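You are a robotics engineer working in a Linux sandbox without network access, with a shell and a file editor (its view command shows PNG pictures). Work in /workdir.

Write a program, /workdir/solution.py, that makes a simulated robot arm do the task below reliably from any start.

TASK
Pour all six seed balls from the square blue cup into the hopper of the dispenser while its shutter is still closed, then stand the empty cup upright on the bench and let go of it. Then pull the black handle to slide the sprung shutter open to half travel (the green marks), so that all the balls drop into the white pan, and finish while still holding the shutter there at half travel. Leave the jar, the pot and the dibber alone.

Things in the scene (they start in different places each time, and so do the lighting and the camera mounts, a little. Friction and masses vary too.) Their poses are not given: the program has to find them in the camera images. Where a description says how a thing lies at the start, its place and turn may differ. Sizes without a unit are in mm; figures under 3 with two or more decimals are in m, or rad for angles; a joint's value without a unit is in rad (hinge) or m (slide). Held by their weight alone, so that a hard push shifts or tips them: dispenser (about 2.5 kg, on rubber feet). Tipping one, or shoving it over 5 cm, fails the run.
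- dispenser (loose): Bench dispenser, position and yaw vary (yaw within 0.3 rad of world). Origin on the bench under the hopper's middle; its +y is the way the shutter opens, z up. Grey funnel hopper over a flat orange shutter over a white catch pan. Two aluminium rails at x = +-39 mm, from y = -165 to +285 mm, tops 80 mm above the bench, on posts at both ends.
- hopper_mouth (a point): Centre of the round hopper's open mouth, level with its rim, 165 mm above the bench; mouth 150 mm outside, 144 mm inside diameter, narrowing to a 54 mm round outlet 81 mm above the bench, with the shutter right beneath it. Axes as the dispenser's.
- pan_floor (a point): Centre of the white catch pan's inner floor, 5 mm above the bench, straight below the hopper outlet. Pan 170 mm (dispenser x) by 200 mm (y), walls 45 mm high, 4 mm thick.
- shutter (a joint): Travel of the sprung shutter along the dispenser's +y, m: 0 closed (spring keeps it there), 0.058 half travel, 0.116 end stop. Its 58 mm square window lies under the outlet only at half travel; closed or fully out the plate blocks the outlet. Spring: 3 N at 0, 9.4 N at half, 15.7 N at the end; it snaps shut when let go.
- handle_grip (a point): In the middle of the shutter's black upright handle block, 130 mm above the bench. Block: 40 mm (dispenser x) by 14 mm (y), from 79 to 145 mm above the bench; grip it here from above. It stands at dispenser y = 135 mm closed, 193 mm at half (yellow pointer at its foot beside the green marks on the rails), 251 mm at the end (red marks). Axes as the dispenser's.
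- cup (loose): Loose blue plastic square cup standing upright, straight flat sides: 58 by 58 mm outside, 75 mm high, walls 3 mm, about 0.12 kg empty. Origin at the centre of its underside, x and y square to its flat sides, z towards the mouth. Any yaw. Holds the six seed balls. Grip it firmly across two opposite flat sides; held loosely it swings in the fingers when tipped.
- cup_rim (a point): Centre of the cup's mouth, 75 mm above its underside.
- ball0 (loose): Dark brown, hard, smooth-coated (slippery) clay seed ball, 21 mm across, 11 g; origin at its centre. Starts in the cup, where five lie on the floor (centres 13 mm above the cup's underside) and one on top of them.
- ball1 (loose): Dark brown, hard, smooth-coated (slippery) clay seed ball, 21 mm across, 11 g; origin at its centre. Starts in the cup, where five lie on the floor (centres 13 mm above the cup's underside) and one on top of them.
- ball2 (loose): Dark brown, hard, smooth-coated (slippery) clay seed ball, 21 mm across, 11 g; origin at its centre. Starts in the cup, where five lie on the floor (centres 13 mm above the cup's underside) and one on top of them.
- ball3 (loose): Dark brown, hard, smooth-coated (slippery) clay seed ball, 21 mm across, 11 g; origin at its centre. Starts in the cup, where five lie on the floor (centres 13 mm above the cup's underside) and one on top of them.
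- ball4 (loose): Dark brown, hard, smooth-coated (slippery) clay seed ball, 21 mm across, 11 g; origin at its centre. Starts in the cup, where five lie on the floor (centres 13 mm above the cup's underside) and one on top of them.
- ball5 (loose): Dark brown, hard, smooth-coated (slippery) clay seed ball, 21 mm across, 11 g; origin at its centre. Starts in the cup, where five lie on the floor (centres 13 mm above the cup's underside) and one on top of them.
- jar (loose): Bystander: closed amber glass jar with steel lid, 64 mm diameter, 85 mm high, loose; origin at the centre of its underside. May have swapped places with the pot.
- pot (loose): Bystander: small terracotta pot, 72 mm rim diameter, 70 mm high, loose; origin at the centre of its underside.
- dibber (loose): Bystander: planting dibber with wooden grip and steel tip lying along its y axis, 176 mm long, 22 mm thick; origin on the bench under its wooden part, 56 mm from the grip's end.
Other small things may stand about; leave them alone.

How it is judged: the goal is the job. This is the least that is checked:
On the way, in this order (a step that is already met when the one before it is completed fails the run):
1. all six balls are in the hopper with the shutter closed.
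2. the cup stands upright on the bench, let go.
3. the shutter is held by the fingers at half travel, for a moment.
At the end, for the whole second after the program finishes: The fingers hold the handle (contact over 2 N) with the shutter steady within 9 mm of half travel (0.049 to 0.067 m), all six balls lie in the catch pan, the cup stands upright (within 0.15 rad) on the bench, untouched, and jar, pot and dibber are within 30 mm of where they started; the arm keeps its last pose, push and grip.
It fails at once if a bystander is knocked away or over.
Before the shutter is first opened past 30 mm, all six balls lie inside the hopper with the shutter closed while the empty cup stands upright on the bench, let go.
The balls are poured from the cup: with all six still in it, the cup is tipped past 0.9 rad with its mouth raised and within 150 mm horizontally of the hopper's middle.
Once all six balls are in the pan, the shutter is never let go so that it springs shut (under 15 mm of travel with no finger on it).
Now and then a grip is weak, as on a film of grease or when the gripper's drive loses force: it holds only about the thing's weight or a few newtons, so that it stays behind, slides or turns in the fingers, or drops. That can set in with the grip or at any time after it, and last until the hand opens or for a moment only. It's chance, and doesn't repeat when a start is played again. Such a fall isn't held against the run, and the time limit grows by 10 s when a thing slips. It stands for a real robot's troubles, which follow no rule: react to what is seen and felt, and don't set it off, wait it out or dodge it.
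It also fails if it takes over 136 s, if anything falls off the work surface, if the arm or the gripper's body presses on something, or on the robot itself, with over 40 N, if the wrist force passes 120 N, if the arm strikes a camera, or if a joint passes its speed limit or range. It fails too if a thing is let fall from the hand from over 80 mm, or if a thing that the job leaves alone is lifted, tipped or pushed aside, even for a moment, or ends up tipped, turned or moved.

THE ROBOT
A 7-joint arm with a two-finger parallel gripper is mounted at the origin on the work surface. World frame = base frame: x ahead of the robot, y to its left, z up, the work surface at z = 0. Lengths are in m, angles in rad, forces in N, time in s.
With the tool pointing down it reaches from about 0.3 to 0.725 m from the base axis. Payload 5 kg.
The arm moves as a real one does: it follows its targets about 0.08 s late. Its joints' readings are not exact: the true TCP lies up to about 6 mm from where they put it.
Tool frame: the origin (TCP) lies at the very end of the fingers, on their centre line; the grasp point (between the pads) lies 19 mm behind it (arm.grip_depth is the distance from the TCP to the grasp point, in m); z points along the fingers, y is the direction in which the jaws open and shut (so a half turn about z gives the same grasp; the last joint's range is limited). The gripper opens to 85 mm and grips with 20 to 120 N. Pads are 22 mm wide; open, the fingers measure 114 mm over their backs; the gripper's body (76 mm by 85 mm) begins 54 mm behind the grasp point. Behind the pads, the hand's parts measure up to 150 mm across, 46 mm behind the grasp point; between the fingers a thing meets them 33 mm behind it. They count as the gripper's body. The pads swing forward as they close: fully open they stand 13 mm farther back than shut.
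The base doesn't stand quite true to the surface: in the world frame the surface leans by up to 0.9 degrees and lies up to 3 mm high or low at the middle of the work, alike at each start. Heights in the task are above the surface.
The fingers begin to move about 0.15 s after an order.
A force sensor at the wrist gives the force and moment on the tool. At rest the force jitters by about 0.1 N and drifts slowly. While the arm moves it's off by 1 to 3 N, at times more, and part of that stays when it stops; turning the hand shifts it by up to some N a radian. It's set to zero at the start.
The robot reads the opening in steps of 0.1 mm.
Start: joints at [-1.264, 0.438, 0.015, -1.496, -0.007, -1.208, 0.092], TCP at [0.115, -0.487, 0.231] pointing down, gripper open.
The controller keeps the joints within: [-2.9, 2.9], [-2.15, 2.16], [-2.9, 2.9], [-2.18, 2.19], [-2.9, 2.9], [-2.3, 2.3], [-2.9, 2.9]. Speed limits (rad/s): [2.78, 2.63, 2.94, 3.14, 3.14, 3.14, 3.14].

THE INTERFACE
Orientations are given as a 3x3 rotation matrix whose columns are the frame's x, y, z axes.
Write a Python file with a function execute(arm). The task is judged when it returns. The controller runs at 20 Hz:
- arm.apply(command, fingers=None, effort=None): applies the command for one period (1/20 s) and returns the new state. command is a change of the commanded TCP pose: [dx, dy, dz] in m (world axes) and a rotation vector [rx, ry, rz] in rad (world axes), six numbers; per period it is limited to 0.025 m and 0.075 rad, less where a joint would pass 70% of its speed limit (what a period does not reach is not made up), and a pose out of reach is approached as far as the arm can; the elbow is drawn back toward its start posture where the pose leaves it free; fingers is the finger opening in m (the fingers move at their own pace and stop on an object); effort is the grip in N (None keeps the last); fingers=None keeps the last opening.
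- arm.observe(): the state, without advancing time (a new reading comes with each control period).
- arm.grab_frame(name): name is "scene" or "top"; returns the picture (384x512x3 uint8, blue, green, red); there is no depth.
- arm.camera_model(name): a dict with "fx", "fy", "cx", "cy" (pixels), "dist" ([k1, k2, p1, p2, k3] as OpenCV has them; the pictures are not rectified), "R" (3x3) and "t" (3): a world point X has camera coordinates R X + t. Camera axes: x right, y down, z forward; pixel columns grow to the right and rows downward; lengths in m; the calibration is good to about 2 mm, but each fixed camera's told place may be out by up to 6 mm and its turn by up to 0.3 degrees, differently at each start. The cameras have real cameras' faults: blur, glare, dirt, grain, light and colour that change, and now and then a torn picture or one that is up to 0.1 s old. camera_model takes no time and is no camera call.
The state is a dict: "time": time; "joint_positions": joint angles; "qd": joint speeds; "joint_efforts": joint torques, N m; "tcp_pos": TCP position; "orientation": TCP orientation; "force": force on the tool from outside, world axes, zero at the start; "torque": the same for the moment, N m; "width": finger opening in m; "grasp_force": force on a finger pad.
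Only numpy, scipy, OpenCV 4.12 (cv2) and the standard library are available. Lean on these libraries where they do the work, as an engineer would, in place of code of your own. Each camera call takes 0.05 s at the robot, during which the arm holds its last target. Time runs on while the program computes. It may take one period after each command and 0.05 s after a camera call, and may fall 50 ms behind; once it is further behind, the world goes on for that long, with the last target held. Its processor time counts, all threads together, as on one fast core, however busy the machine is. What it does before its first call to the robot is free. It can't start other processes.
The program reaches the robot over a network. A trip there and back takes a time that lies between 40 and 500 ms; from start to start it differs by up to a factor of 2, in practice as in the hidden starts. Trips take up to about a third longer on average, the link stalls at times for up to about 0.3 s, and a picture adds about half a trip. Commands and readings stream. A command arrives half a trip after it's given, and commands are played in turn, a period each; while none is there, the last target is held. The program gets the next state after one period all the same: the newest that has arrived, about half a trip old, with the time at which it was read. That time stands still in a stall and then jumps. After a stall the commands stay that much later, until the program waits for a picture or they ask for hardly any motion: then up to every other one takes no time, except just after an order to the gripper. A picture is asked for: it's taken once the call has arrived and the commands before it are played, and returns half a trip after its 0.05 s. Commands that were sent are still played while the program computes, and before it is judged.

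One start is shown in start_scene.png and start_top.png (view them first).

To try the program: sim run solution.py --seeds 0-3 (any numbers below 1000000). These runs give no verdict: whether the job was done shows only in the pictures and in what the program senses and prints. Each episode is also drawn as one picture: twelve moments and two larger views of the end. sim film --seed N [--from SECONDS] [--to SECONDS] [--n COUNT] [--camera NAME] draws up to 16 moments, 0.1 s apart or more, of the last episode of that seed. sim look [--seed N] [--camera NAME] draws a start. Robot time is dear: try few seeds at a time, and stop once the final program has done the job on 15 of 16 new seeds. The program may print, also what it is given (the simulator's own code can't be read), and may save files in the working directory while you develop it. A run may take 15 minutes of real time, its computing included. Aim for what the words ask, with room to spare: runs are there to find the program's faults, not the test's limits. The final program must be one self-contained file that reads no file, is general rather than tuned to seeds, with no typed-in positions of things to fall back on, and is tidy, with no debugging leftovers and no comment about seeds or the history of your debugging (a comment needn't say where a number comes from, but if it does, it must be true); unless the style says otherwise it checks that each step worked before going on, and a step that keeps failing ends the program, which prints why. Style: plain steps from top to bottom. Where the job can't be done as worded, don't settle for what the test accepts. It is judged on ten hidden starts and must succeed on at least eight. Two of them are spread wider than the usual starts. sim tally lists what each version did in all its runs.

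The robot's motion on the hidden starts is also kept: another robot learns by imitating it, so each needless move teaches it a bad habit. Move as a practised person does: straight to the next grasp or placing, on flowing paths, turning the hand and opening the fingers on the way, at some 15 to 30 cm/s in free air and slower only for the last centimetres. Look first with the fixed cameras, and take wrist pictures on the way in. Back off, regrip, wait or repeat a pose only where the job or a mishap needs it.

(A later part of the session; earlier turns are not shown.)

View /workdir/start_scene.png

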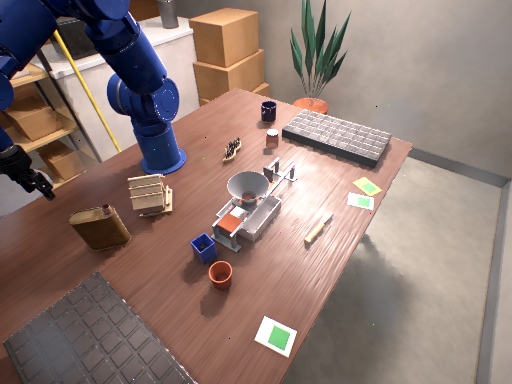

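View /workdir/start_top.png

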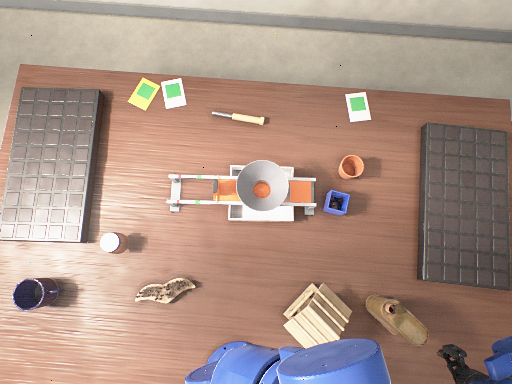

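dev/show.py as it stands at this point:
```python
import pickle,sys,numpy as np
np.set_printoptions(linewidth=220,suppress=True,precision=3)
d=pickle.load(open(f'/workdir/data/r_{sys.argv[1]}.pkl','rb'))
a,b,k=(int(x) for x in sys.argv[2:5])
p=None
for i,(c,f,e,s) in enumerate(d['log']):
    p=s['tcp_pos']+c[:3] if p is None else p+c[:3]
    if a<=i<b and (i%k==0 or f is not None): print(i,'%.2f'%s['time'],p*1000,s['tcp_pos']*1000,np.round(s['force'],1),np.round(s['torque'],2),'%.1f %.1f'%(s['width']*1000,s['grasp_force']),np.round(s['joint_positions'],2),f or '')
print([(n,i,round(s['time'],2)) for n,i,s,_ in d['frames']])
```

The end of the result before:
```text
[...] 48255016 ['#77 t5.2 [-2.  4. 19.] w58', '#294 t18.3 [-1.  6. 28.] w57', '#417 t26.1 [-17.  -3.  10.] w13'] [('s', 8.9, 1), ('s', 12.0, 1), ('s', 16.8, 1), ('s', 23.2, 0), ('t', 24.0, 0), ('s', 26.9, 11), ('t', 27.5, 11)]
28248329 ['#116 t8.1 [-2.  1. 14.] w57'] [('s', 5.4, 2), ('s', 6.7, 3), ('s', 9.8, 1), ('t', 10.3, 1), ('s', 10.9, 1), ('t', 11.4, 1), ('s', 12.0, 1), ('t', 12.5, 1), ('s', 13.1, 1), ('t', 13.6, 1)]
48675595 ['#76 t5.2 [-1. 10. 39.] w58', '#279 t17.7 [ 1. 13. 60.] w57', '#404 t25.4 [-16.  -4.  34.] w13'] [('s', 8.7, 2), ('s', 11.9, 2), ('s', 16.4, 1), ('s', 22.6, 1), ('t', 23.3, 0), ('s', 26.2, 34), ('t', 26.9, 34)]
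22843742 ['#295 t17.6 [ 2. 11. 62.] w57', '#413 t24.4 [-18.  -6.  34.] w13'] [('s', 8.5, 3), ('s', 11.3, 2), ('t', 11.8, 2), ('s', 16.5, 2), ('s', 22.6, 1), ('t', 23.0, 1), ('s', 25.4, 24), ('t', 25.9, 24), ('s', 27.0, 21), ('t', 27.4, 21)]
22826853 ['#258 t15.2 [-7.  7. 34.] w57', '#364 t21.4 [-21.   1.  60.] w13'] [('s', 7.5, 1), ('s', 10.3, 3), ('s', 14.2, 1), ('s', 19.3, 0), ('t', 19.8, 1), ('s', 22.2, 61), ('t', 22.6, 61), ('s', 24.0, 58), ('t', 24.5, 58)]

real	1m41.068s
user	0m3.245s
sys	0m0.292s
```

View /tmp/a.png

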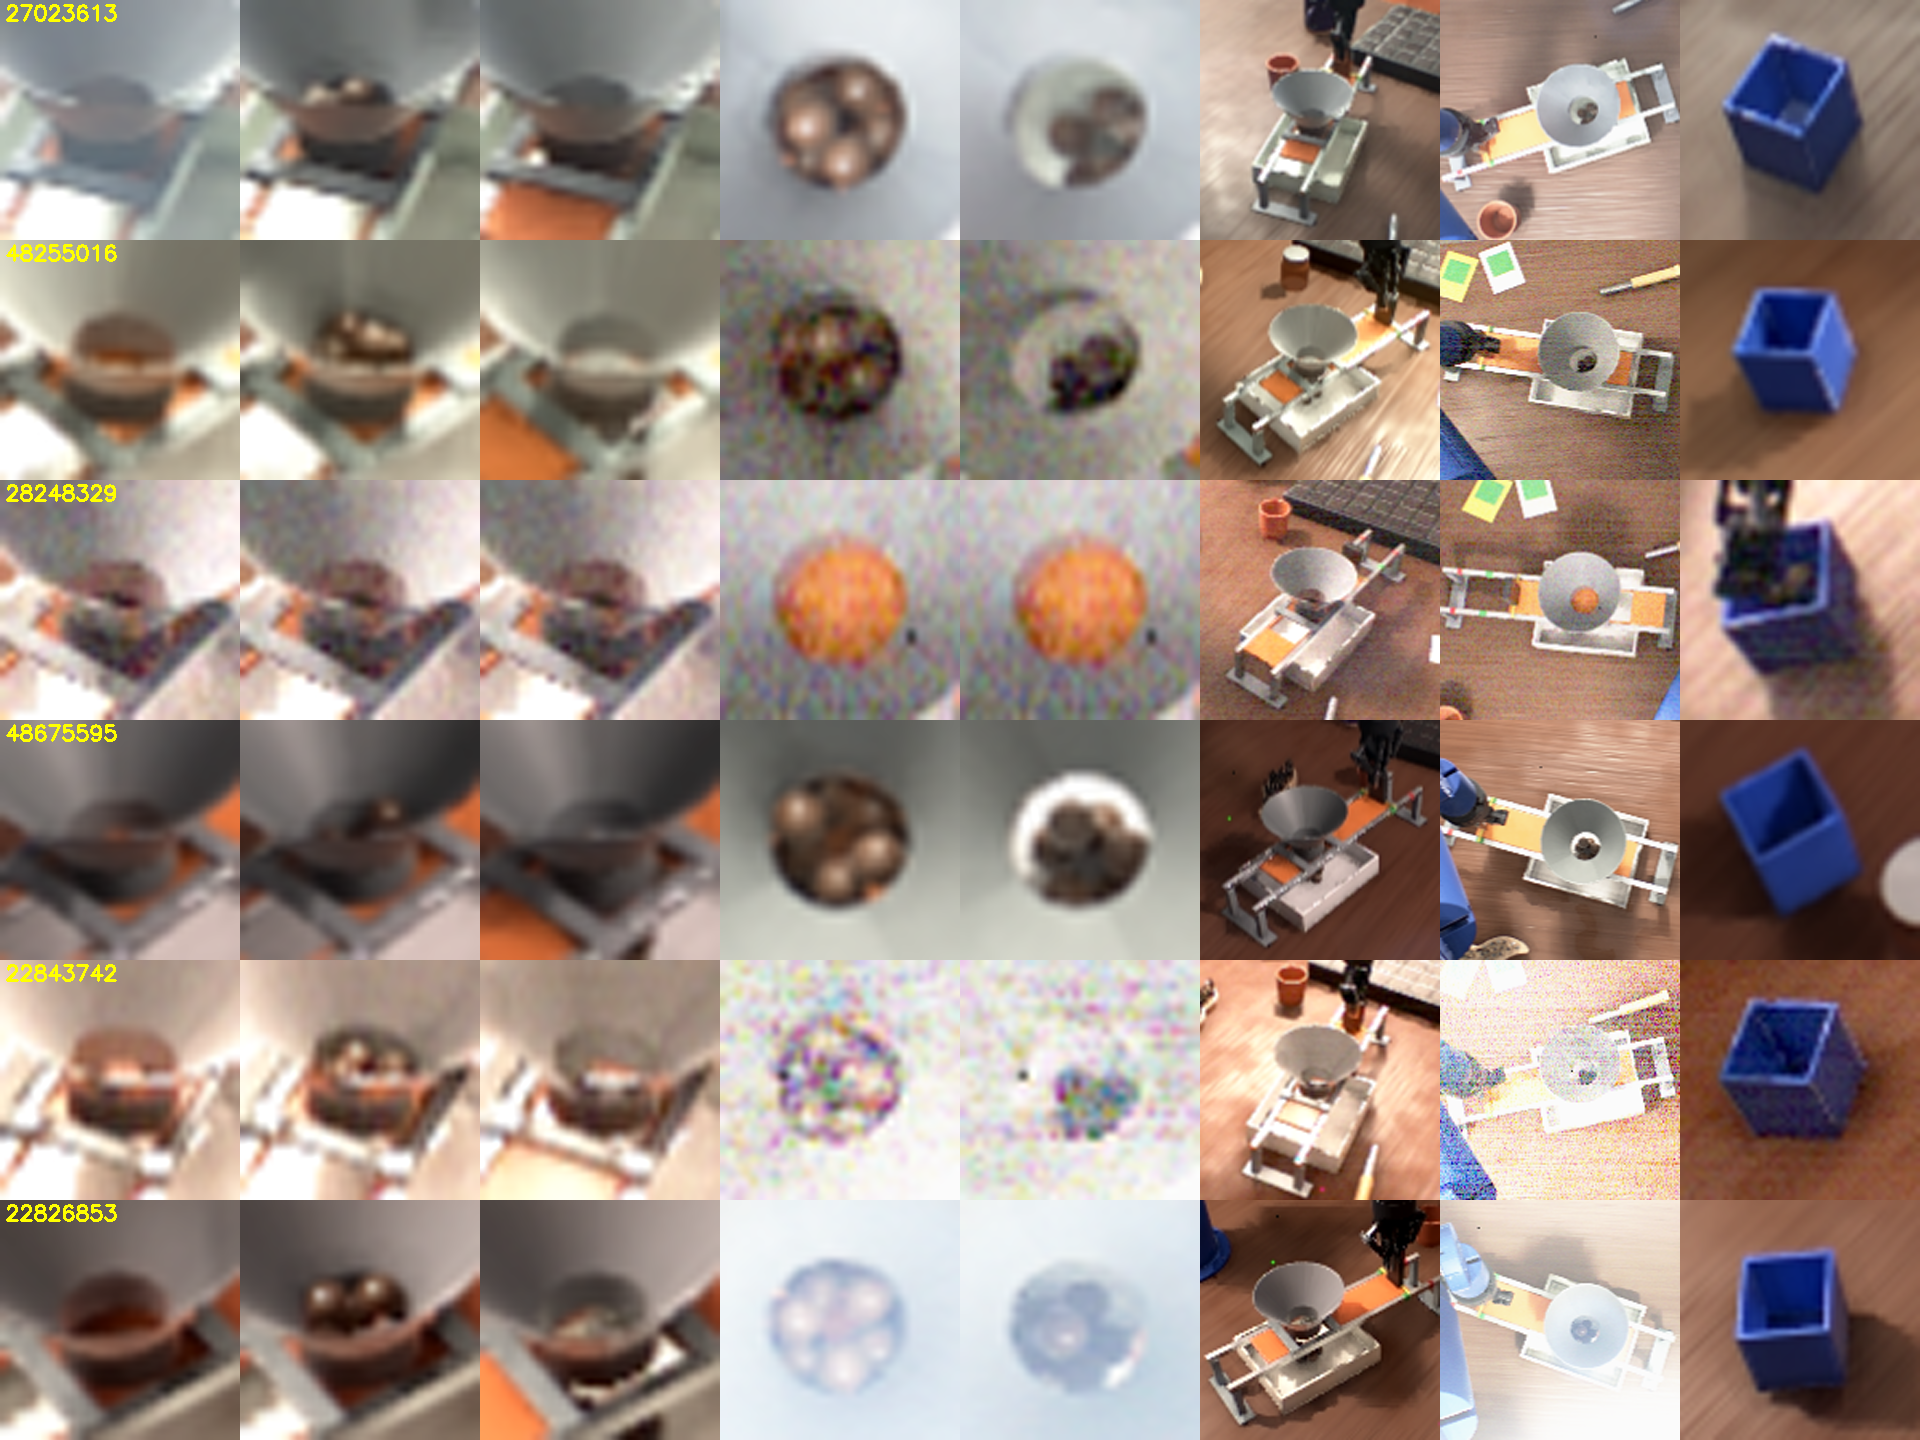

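```bash
cd /workdir; python3 dev/show.py 28248329 64 125 2; python3 dev/show.py 48675595 268 284 1;  python3 dev/show.py 22843742 284 298 1
```

```text
64 4.29 [ 499.382 -441.794   45.675] [ 500.607 -440.515   43.682] [ 0.6 -1.2 -0.1] [ 0.13 -0.21  0.01] 85.0 0.0 [-0.44  1.13 -0.04 -0.94 -0.39 -1.23  2.04] 
66 4.35 [ 499.382 -441.794   45.925] [ 500.117 -440.908   43.415] [ 0.6 -0.9 -0.2] [ 0.14 -0.21  0.01] 85.0 0.0 [-0.44  1.13 -0.04 -0.94 -0.39 -1.23  2.04] 
68 4.49 [ 499.382 -441.794   45.925] [ 499.213 -441.7     42.837] [ 0.7 -1.8 -0.8] [ 0.12 -0.22  0.01] 68.2 0.0 [-0.44  1.13 -0.03 -0.94 -0.39 -1.23  2.04] 
70 4.58 [ 499.382 -441.794   45.925] [ 499.152 -442.015   42.779] [ 0.6 -3.9  5.7] [-0.23  0.02  0.06] 57.6 47.3 [-0.44  1.13 -0.03 -0.94 -0.39 -1.23  2.04] 
72 4.67 [ 499.382 -441.794   45.992] [ 499.247 -442.236   42.815] [-1.3 -1.7  3.4] [ 0.03  0.2  -0.05] 57.6 47.7 [-0.44  1.13 -0.03 -0.94 -0.4  -1.23  2.04] 
74 4.79 [ 499.382 -441.794   47.126] [ 499.431 -441.89    42.888] [ 0.3 -1.7 -2.3] [ 0.24 -0.3   0.02] 57.5 49.2 [-0.44  1.13 -0.03 -0.94 -0.4  -1.23  2.05] 
76 4.88 [ 499.382 -441.794   51.564] [ 499.77  -441.824   43.678] [ 0.3 -0.8 -1.4] [ 0.2  -0.21 -0.01] 57.9 7.7 [-0.44  1.13 -0.03 -0.94 -0.4  -1.23  2.05] 
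78 5.61 [ 499.382 -441.794   51.721] [ 499.391 -441.975   52.698] [ 0.3 -1.4 -2.2] [ 0.26 -0.32  0.02] 57.5 48.3 [-0.45  1.11 -0.02 -0.95 -0.4  -1.24  2.05] 
80 5.72 [ 499.382 -441.794   53.912] [ 499.352 -441.964   52.705] [ 0.4 -1.3 -2.2] [ 0.26 -0.32  0.  ] 57.5 48.3 [-0.45  1.11 -0.02 -0.95 -0.4  -1.25  2.05] 
82 5.82 [ 499.382 -441.794   59.581] [ 499.335 -441.952   52.71 ] [ 0.2 -1.3 -2.4] [ 0.26 -0.32  0.01] 57.5 48.3 [-0.45  1.11 -0.02 -0.95 -0.4  -1.25  2.05] 
84 5.92 [ 499.382 -441.794   66.785] [ 499.306 -441.944   52.708] [ 0.4 -1.4 -2.3] [ 0.27 -0.33  0.01] 57.5 48.3 [-0.45  1.11 -0.02 -0.95 -0.4  -1.25  2.05] 
86 6.00 [ 499.382 -441.794   72.047] [ 499.169 -442.116   52.854] [ 0.4 -1.1 -2.7] [ 0.27 -0.33  0.02] 57.5 48.3 [-0.45  1.11 -0.02 -0.95 -0.4  -1.25  2.05] 
88 6.12 [ 499.382 -441.794   73.832] [ 498.142 -441.959   53.13 ] [ 0.  -1.7 -2.2] [ 0.25 -0.35  0.01] 57.5 48.3 [-0.45  1.11 -0.02 -0.95 -0.41 -1.25  2.05] 
90 6.84 [ 499.382 -441.794   73.925] [ 500.311 -442.459   76.229] [ 0.4 -1.4 -2.9] [ 0.25 -0.33  0.01] 57.5 48.3 [-0.45  1.08 -0.01 -0.93 -0.41 -1.28  2.03] 
92 6.93 [ 499.382 -441.794   73.637] [ 500.307 -442.462   76.235] [ 0.4 -1.3 -2.7] [ 0.25 -0.33  0.02] 57.5 48.3 [-0.45  1.08 -0.01 -0.93 -0.41 -1.28  2.03] 
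94 7.03 [ 499.382 -441.794   71.849] [ 500.3   -442.462   76.239] [ 0.4 -1.3 -3. ] [ 0.26 -0.33  0.01] 57.5 48.3 [-0.45  1.08 -0.01 -0.93 -0.41 -1.28  2.03] 
96 7.09 [ 499.382 -441.794   67.349] [ 500.316 -442.465   76.238] [ 0.3 -1.3 -2.8] [ 0.25 -0.32  0.02] 57.5 48.3 [-0.45  1.08 -0.01 -0.93 -0.41 -1.28  2.03] 
98 7.23 [ 499.382 -441.794   60.267] [ 500.272 -442.631   76.325] [ 0.3 -1.2 -3.1] [ 0.26 -0.34  0.01] 57.5 48.3 [-0.45  1.08 -0.01 -0.93 -0.41 -1.28  2.03] 
100 7.32 [ 499.382 -441.794   52.718] [ 500.207 -443.056   76.577] [ 0.1 -1.1 -2.3] [ 0.24 -0.31  0.01] 57.5 48.3 [-0.45  1.08 -0.01 -0.93 -0.41 -1.28  2.03] 
102 7.42 [ 499.382 -441.794   47.251] [ 500.353 -442.566   75.328] [ 0.9 -0.7 -1.8] [ 0.26 -0.34  0.  ] 57.5 48.3 [-0.45  1.08 -0.01 -0.93 -0.41 -1.28  2.03] 
104 7.53 [ 499.382 -441.794   44.622] [ 499.586 -442.384   70.369] [ 0.3 -2.  -2.4] [ 0.24 -0.32 -0.  ] 57.5 48.3 [-0.45  1.09 -0.01 -0.94 -0.41 -1.28  2.04] 
106 7.62 [ 499.382 -441.794   43.959] [ 499.347 -442.384   62.221] [ 1.2 -1.5 -3.3] [ 0.26 -0.34  0.  ] 57.5 48.3 [-0.45  1.1  -0.01 -0.94 -0.42 -1.26  2.04] 
108 7.73 [ 499.382 -441.794   43.925] [ 498.394 -441.859   52.174] [ 1.  -2.  -2.4] [ 0.27 -0.34  0.  ] 57.5 48.3 [-0.45  1.11 -0.01 -0.95 -0.42 -1.25  2.05] 0.085
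110 7.83 [ 499.382 -441.794   43.925] [ 498.108 -441.761   46.377] [ 0.3 -1.2 -3. ] [ 0.29 -0.35 -0.  ] 57.5 48.3 [-0.45  1.12 -0.01 -0.95 -0.42 -1.24  2.05] 
112 7.92 [ 499.382 -441.794   43.925] [ 497.976 -442.577   45.013] [-0.4  0.9 11.5] [ 0.    0.19 -0.11] 57.5 49.9 [-0.45  1.12 -0.01 -0.95 -0.42 -1.24  2.06] 
114 8.03 [ 499.382 -441.794   43.925] [ 498.33  -442.887   45.01 ] [-1.7  0.   9.3] [-0.09  0.38 -0.15] 57.5 49.6 [-0.45  1.12 -0.01 -0.95 -0.42 -1.24  2.06] 
116 8.13 [ 499.382 -441.794   43.925] [ 498.469 -443.044   44.976] [-2.5  0.7 13.8] [-0.19  0.61 -0.2 ] 57.5 49.8 [-0.45  1.12 -0.   -0.95 -0.42 -1.24  2.06] 
118 8.23 [ 499.382 -441.794   43.925] [ 498.907 -442.694   44.156] [ 0.9 -1.4 -1. ] [ 0.16 -0.23  0.01] 67.9 0.0 [-0.46  1.12 -0.   -0.95 -0.42 -1.24  2.06] 
120 8.31 [ 499.382 -441.794   44.037] [ 498.802 -442.199   43.646] [ 0.5 -1.6 -0.5] [ 0.14 -0.22 -0.  ] 78.2 0.0 [-0.46  1.12 -0.   -0.95 -0.42 -1.24  2.06] 
122 8.43 [ 499.382 -441.794   45.927] [ 498.818 -441.907   43.252] [ 0.6 -1.1 -0.3] [ 0.15 -0.22  0.01] 85.0 0.0 [-0.46  1.12 -0.   -0.95 -0.42 -1.24  2.06] 
124 8.53 [ 499.382 -441.794   52.705] [ 498.798 -441.788   43.059] [ 0.3 -1.1 -0.2] [ 0.15 -0.21  0.01] 85.0 0.0 [-0.46  1.12 -0.   -0.95 -0.42 -1.24  2.06] 
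[('scene', 0, 0.35), ('top', 0, 0.85), ('scene', 77, 5.41), ('scene', 90, 6.73), ('scene', 140, 9.81), ('top', 140, 10.34), ('scene', 140, 10.9), ('top', 140, 11.43), ('scene', 140, 11.99), ('top', 140, 12.5), ('scene', 140, 13.1), ('top', 140, 13.61)]
268 17.11 [ 534.646 -330.836   45.609] [ 535.042 -331.074   74.47 ] [ 0.3 -0.2 -2. ] [ 0.37 -0.14  0.  ] 57.2 58.4 [-0.22  0.94 -0.08 -1.27 -0.42 -1.03  1.94] 
269 17.15 [ 534.646 -330.836   44.622] [ 535.224 -331.222   74.525] [-0.1 -0.8 -1.5] [ 0.35 -0.14  0.  ] 57.2 58.4 [-0.22  0.94 -0.08 -1.27 -0.42 -1.03  1.94] 
270 17.21 [ 534.646 -330.836   44.134] [ 535.684 -331.702   74.692] [ 0.7 -0.6 -1. ] [ 0.35 -0.15  0.  ] 57.2 58.4 [-0.22  0.94 -0.08 -1.27 -0.42 -1.03  1.94] 
271 17.26 [ 534.646 -330.836   43.959] [ 536.18  -332.035   74.581] [ 0.3 -0.7 -1.3] [ 0.34 -0.14  0.  ] 57.2 58.4 [-0.22  0.94 -0.08 -1.27 -0.42 -1.02  1.95] 
272 17.31 [ 534.646 -330.836   43.925] [ 536.759 -332.201   73.991] [ 0.8 -0.5 -0. ] [ 0.32 -0.14  0.  ] 57.2 58.4 [-0.22  0.94 -0.08 -1.27 -0.42 -1.02  1.95] 
273 17.36 [ 534.646 -330.836   43.925] [ 537.216 -332.15    72.031] [ 0.6 -0.6  0.1] [ 0.32 -0.14  0.01] 57.2 58.4 [-0.22  0.95 -0.08 -1.27 -0.42 -1.02  1.95] 0.085
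274 17.40 [ 534.646 -330.836   43.925] [ 537.3   -331.966   69.088] [-0.3 -0.7 -0.3] [ 0.33 -0.15  0.02] 57.2 58.4 [-0.22  0.95 -0.08 -1.27 -0.42 -1.01  1.95] 
275 17.46 [ 534.646 -330.836   43.925] [ 536.846 -331.485   63.329] [ 0.3 -1.6 -2.6] [ 0.35 -0.15  0.  ] 57.2 58.4 [-0.22  0.96 -0.08 -1.28 -0.42 -1.    1.96] 
276 17.51 [ 534.646 -330.836   43.925] [ 535.997 -330.979   57.649] [-0.4 -0.3 -3.7] [ 0.36 -0.16  0.02] 57.2 58.4 [-0.22  0.97 -0.08 -1.28 -0.42 -1.    1.96] 
277 17.55 [ 534.646 -330.836   43.925] [ 535.184 -330.821   53.224] [ 0.4  0.3 -2.3] [ 0.36 -0.16  0.01] 57.2 58.4 [-0.22  0.98 -0.08 -1.28 -0.42 -0.99  1.96] 
278 17.60 [ 534.646 -330.836   43.925] [ 534.332 -330.752   48.783] [-0.3 -1.1 -2.2] [ 0.37 -0.14  0.  ] 57.2 58.4 [-0.22  0.98 -0.08 -1.28 -0.42 -0.99  1.96] 
279 17.66 [ 534.646 -330.836   43.925] [ 533.885 -331.467   46.385] [ 1.3 12.8 59.5] [-2.49  0.72 -0.25] 57.2 65.6 [-0.22  0.99 -0.08 -1.28 -0.42 -0.98  1.97] 
280 17.71 [ 534.646 -330.836   43.925] [ 533.614 -332.934   46.495] [-0.9  8.8 43.3] [-1.64  0.73 -0.3 ] 57.2 63.8 [-0.22  0.99 -0.08 -1.28 -0.43 -0.98  1.97] 
281 17.74 [ 534.646 -330.836   43.925] [ 533.662 -333.234   46.56 ] [-2.2  6.  26.3] [-0.87  0.73 -0.3 ] 57.2 61.8 [-0.22  0.99 -0.09 -1.28 -0.43 -0.98  1.97] 
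282 17.79 [ 534.646 -330.836   43.925] [ 533.845 -333.484   46.588] [-2.9  2.5 15.6] [-0.74  0.75 -0.3 ] 57.2 60.4 [-0.22  0.99 -0.09 -1.28 -0.43 -0.98  1.97] 
283 17.86 [ 534.646 -330.836   43.925] [ 533.947 -333.512   46.577] [-3.6  1.2 15.5] [-0.92  0.83 -0.32] 57.2 60.3 [-0.22  0.99 -0.09 -1.28 -0.43 -0.98  1.97] 
[('scene', 0, 0.46), ('top', 0, 1.18), ('scene', 132, 8.72), ('scene', 179, 11.86), ('scene', 255, 16.42), ('scene', 363, 22.59), ('top', 363, 23.27), ('scene', 406, 26.25), ('top', 406, 26.92)]
284 17.01 [ 432.56  -366.511   49.208] [ 431.561 -367.098   65.936] [-1.1  0.6 -2.1] [ 0.23 -0.42  0.  ] 57.5 55.2 [-0.33  1.03 -0.1  -1.17 -0.35 -1.28 -0.8 ] 
285 17.08 [ 432.56  -366.511   45.559] [ 432.285 -366.929   65.013] [-0.9  0.9 -2.2] [ 0.25 -0.44 -0.01] 57.5 55.2 [-0.33  1.03 -0.09 -1.17 -0.35 -1.27 -0.8 ] 
286 17.09 [ 432.56  -366.511   42.467] [ 432.353 -366.917   64.907] [-1.2  0.7 -2.4] [ 0.25 -0.43 -0.01] 57.5 55.2 [-0.33  1.03 -0.09 -1.17 -0.35 -1.27 -0.8 ] 
287 17.17 [ 432.56  -366.511   40.092] [ 433.312 -367.112   63.947] [-0.6  1.4 -1.8] [ 0.24 -0.43 -0.  ] 57.5 55.2 [-0.33  1.03 -0.09 -1.18 -0.35 -1.27 -0.79] 
288 17.23 [ 432.56  -366.511   38.451] [ 434.292 -367.515   63.075] [-1.9  1.  -1.6] [ 0.23 -0.4  -0.01] 57.5 55.2 [-0.33  1.03 -0.09 -1.18 -0.36 -1.27 -0.79] 
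289 17.27 [ 432.56  -366.511   37.463] [ 435.    -367.851   61.821] [-1.3  1.5 -1.7] [ 0.21 -0.41 -0.01] 57.5 55.2 [-0.33  1.03 -0.09 -1.18 -0.36 -1.26 -0.79] 
290 17.32 [ 432.56  -366.511   36.975] [ 435.428 -368.103   58.294] [-0.6 -0.  -2.4] [ 0.22 -0.41  0.01] 57.5 55.2 [-0.33  1.03 -0.09 -1.18 -0.36 -1.25 -0.78] 
291 17.37 [ 432.56  -366.511   36.8  ] [ 435.188 -367.978   54.593] [-1.1  0.2 -1.9] [ 0.22 -0.41 -0.  ] 57.5 55.2 [-0.33  1.04 -0.09 -1.18 -0.36 -1.25 -0.78] 
292 17.43 [ 432.56  -366.511   36.766] [ 434.099 -367.432   47.844] [-1.9 -0.  -1.4] [ 0.25 -0.43 -0.  ] 57.5 55.2 [-0.33  1.05 -0.09 -1.18 -0.36 -1.24 -0.78] 
293 17.47 [ 432.56  -366.511   36.766] [ 433.441 -367.102   44.627] [-0.8  1.7 -1. ] [ 0.26 -0.43 -0.01] 57.5 55.2 [-0.34  1.05 -0.09 -1.18 -0.36 -1.24 -0.78] 0.085
294 17.53 [ 432.56  -366.511   36.766] [ 432.314 -366.572   39.553] [-1.1  0.4 -2.7] [ 0.26 -0.44 -0.02] 57.5 55.2 [-0.34  1.06 -0.08 -1.18 -0.36 -1.23 -0.77] 
295 17.57 [ 432.56  -366.511   36.766] [ 431.764 -367.525   38.977] [ 1.8 11.  61.8] [-1.43  2.44 -0.5 ] 57.5 61.6 [-0.34  1.06 -0.08 -1.18 -0.37 -1.24 -0.77] 
296 17.62 [ 432.56  -366.511   36.766] [ 431.6   -368.47    39.124] [ 1.   7.1 36.2] [-0.69  1.16 -0.26] 57.5 59.3 [-0.34  1.06 -0.08 -1.18 -0.37 -1.23 -0.77] 
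297 17.66 [ 432.56  -366.511   36.766] [ 431.548 -368.507   39.115] [ 1.3  9.2 37.5] [-0.34  1.13 -0.32] 57.5 59.1 [-0.34  1.06 -0.08 -1.18 -0.37 -1.23 -0.77] 
[('scene', 0, 0.29), ('top', 0, 0.68), ('scene', 144, 8.47), ('scene', 191, 11.32), ('top', 191, 11.78), ('scene', 275, 16.52), ('scene', 387, 22.64), ('top', 387, 23.03), ('scene', 425, 25.43), ('top', 425, 25.88), ('scene', 439, 27.01), ('top', 439, 27.4)]
```

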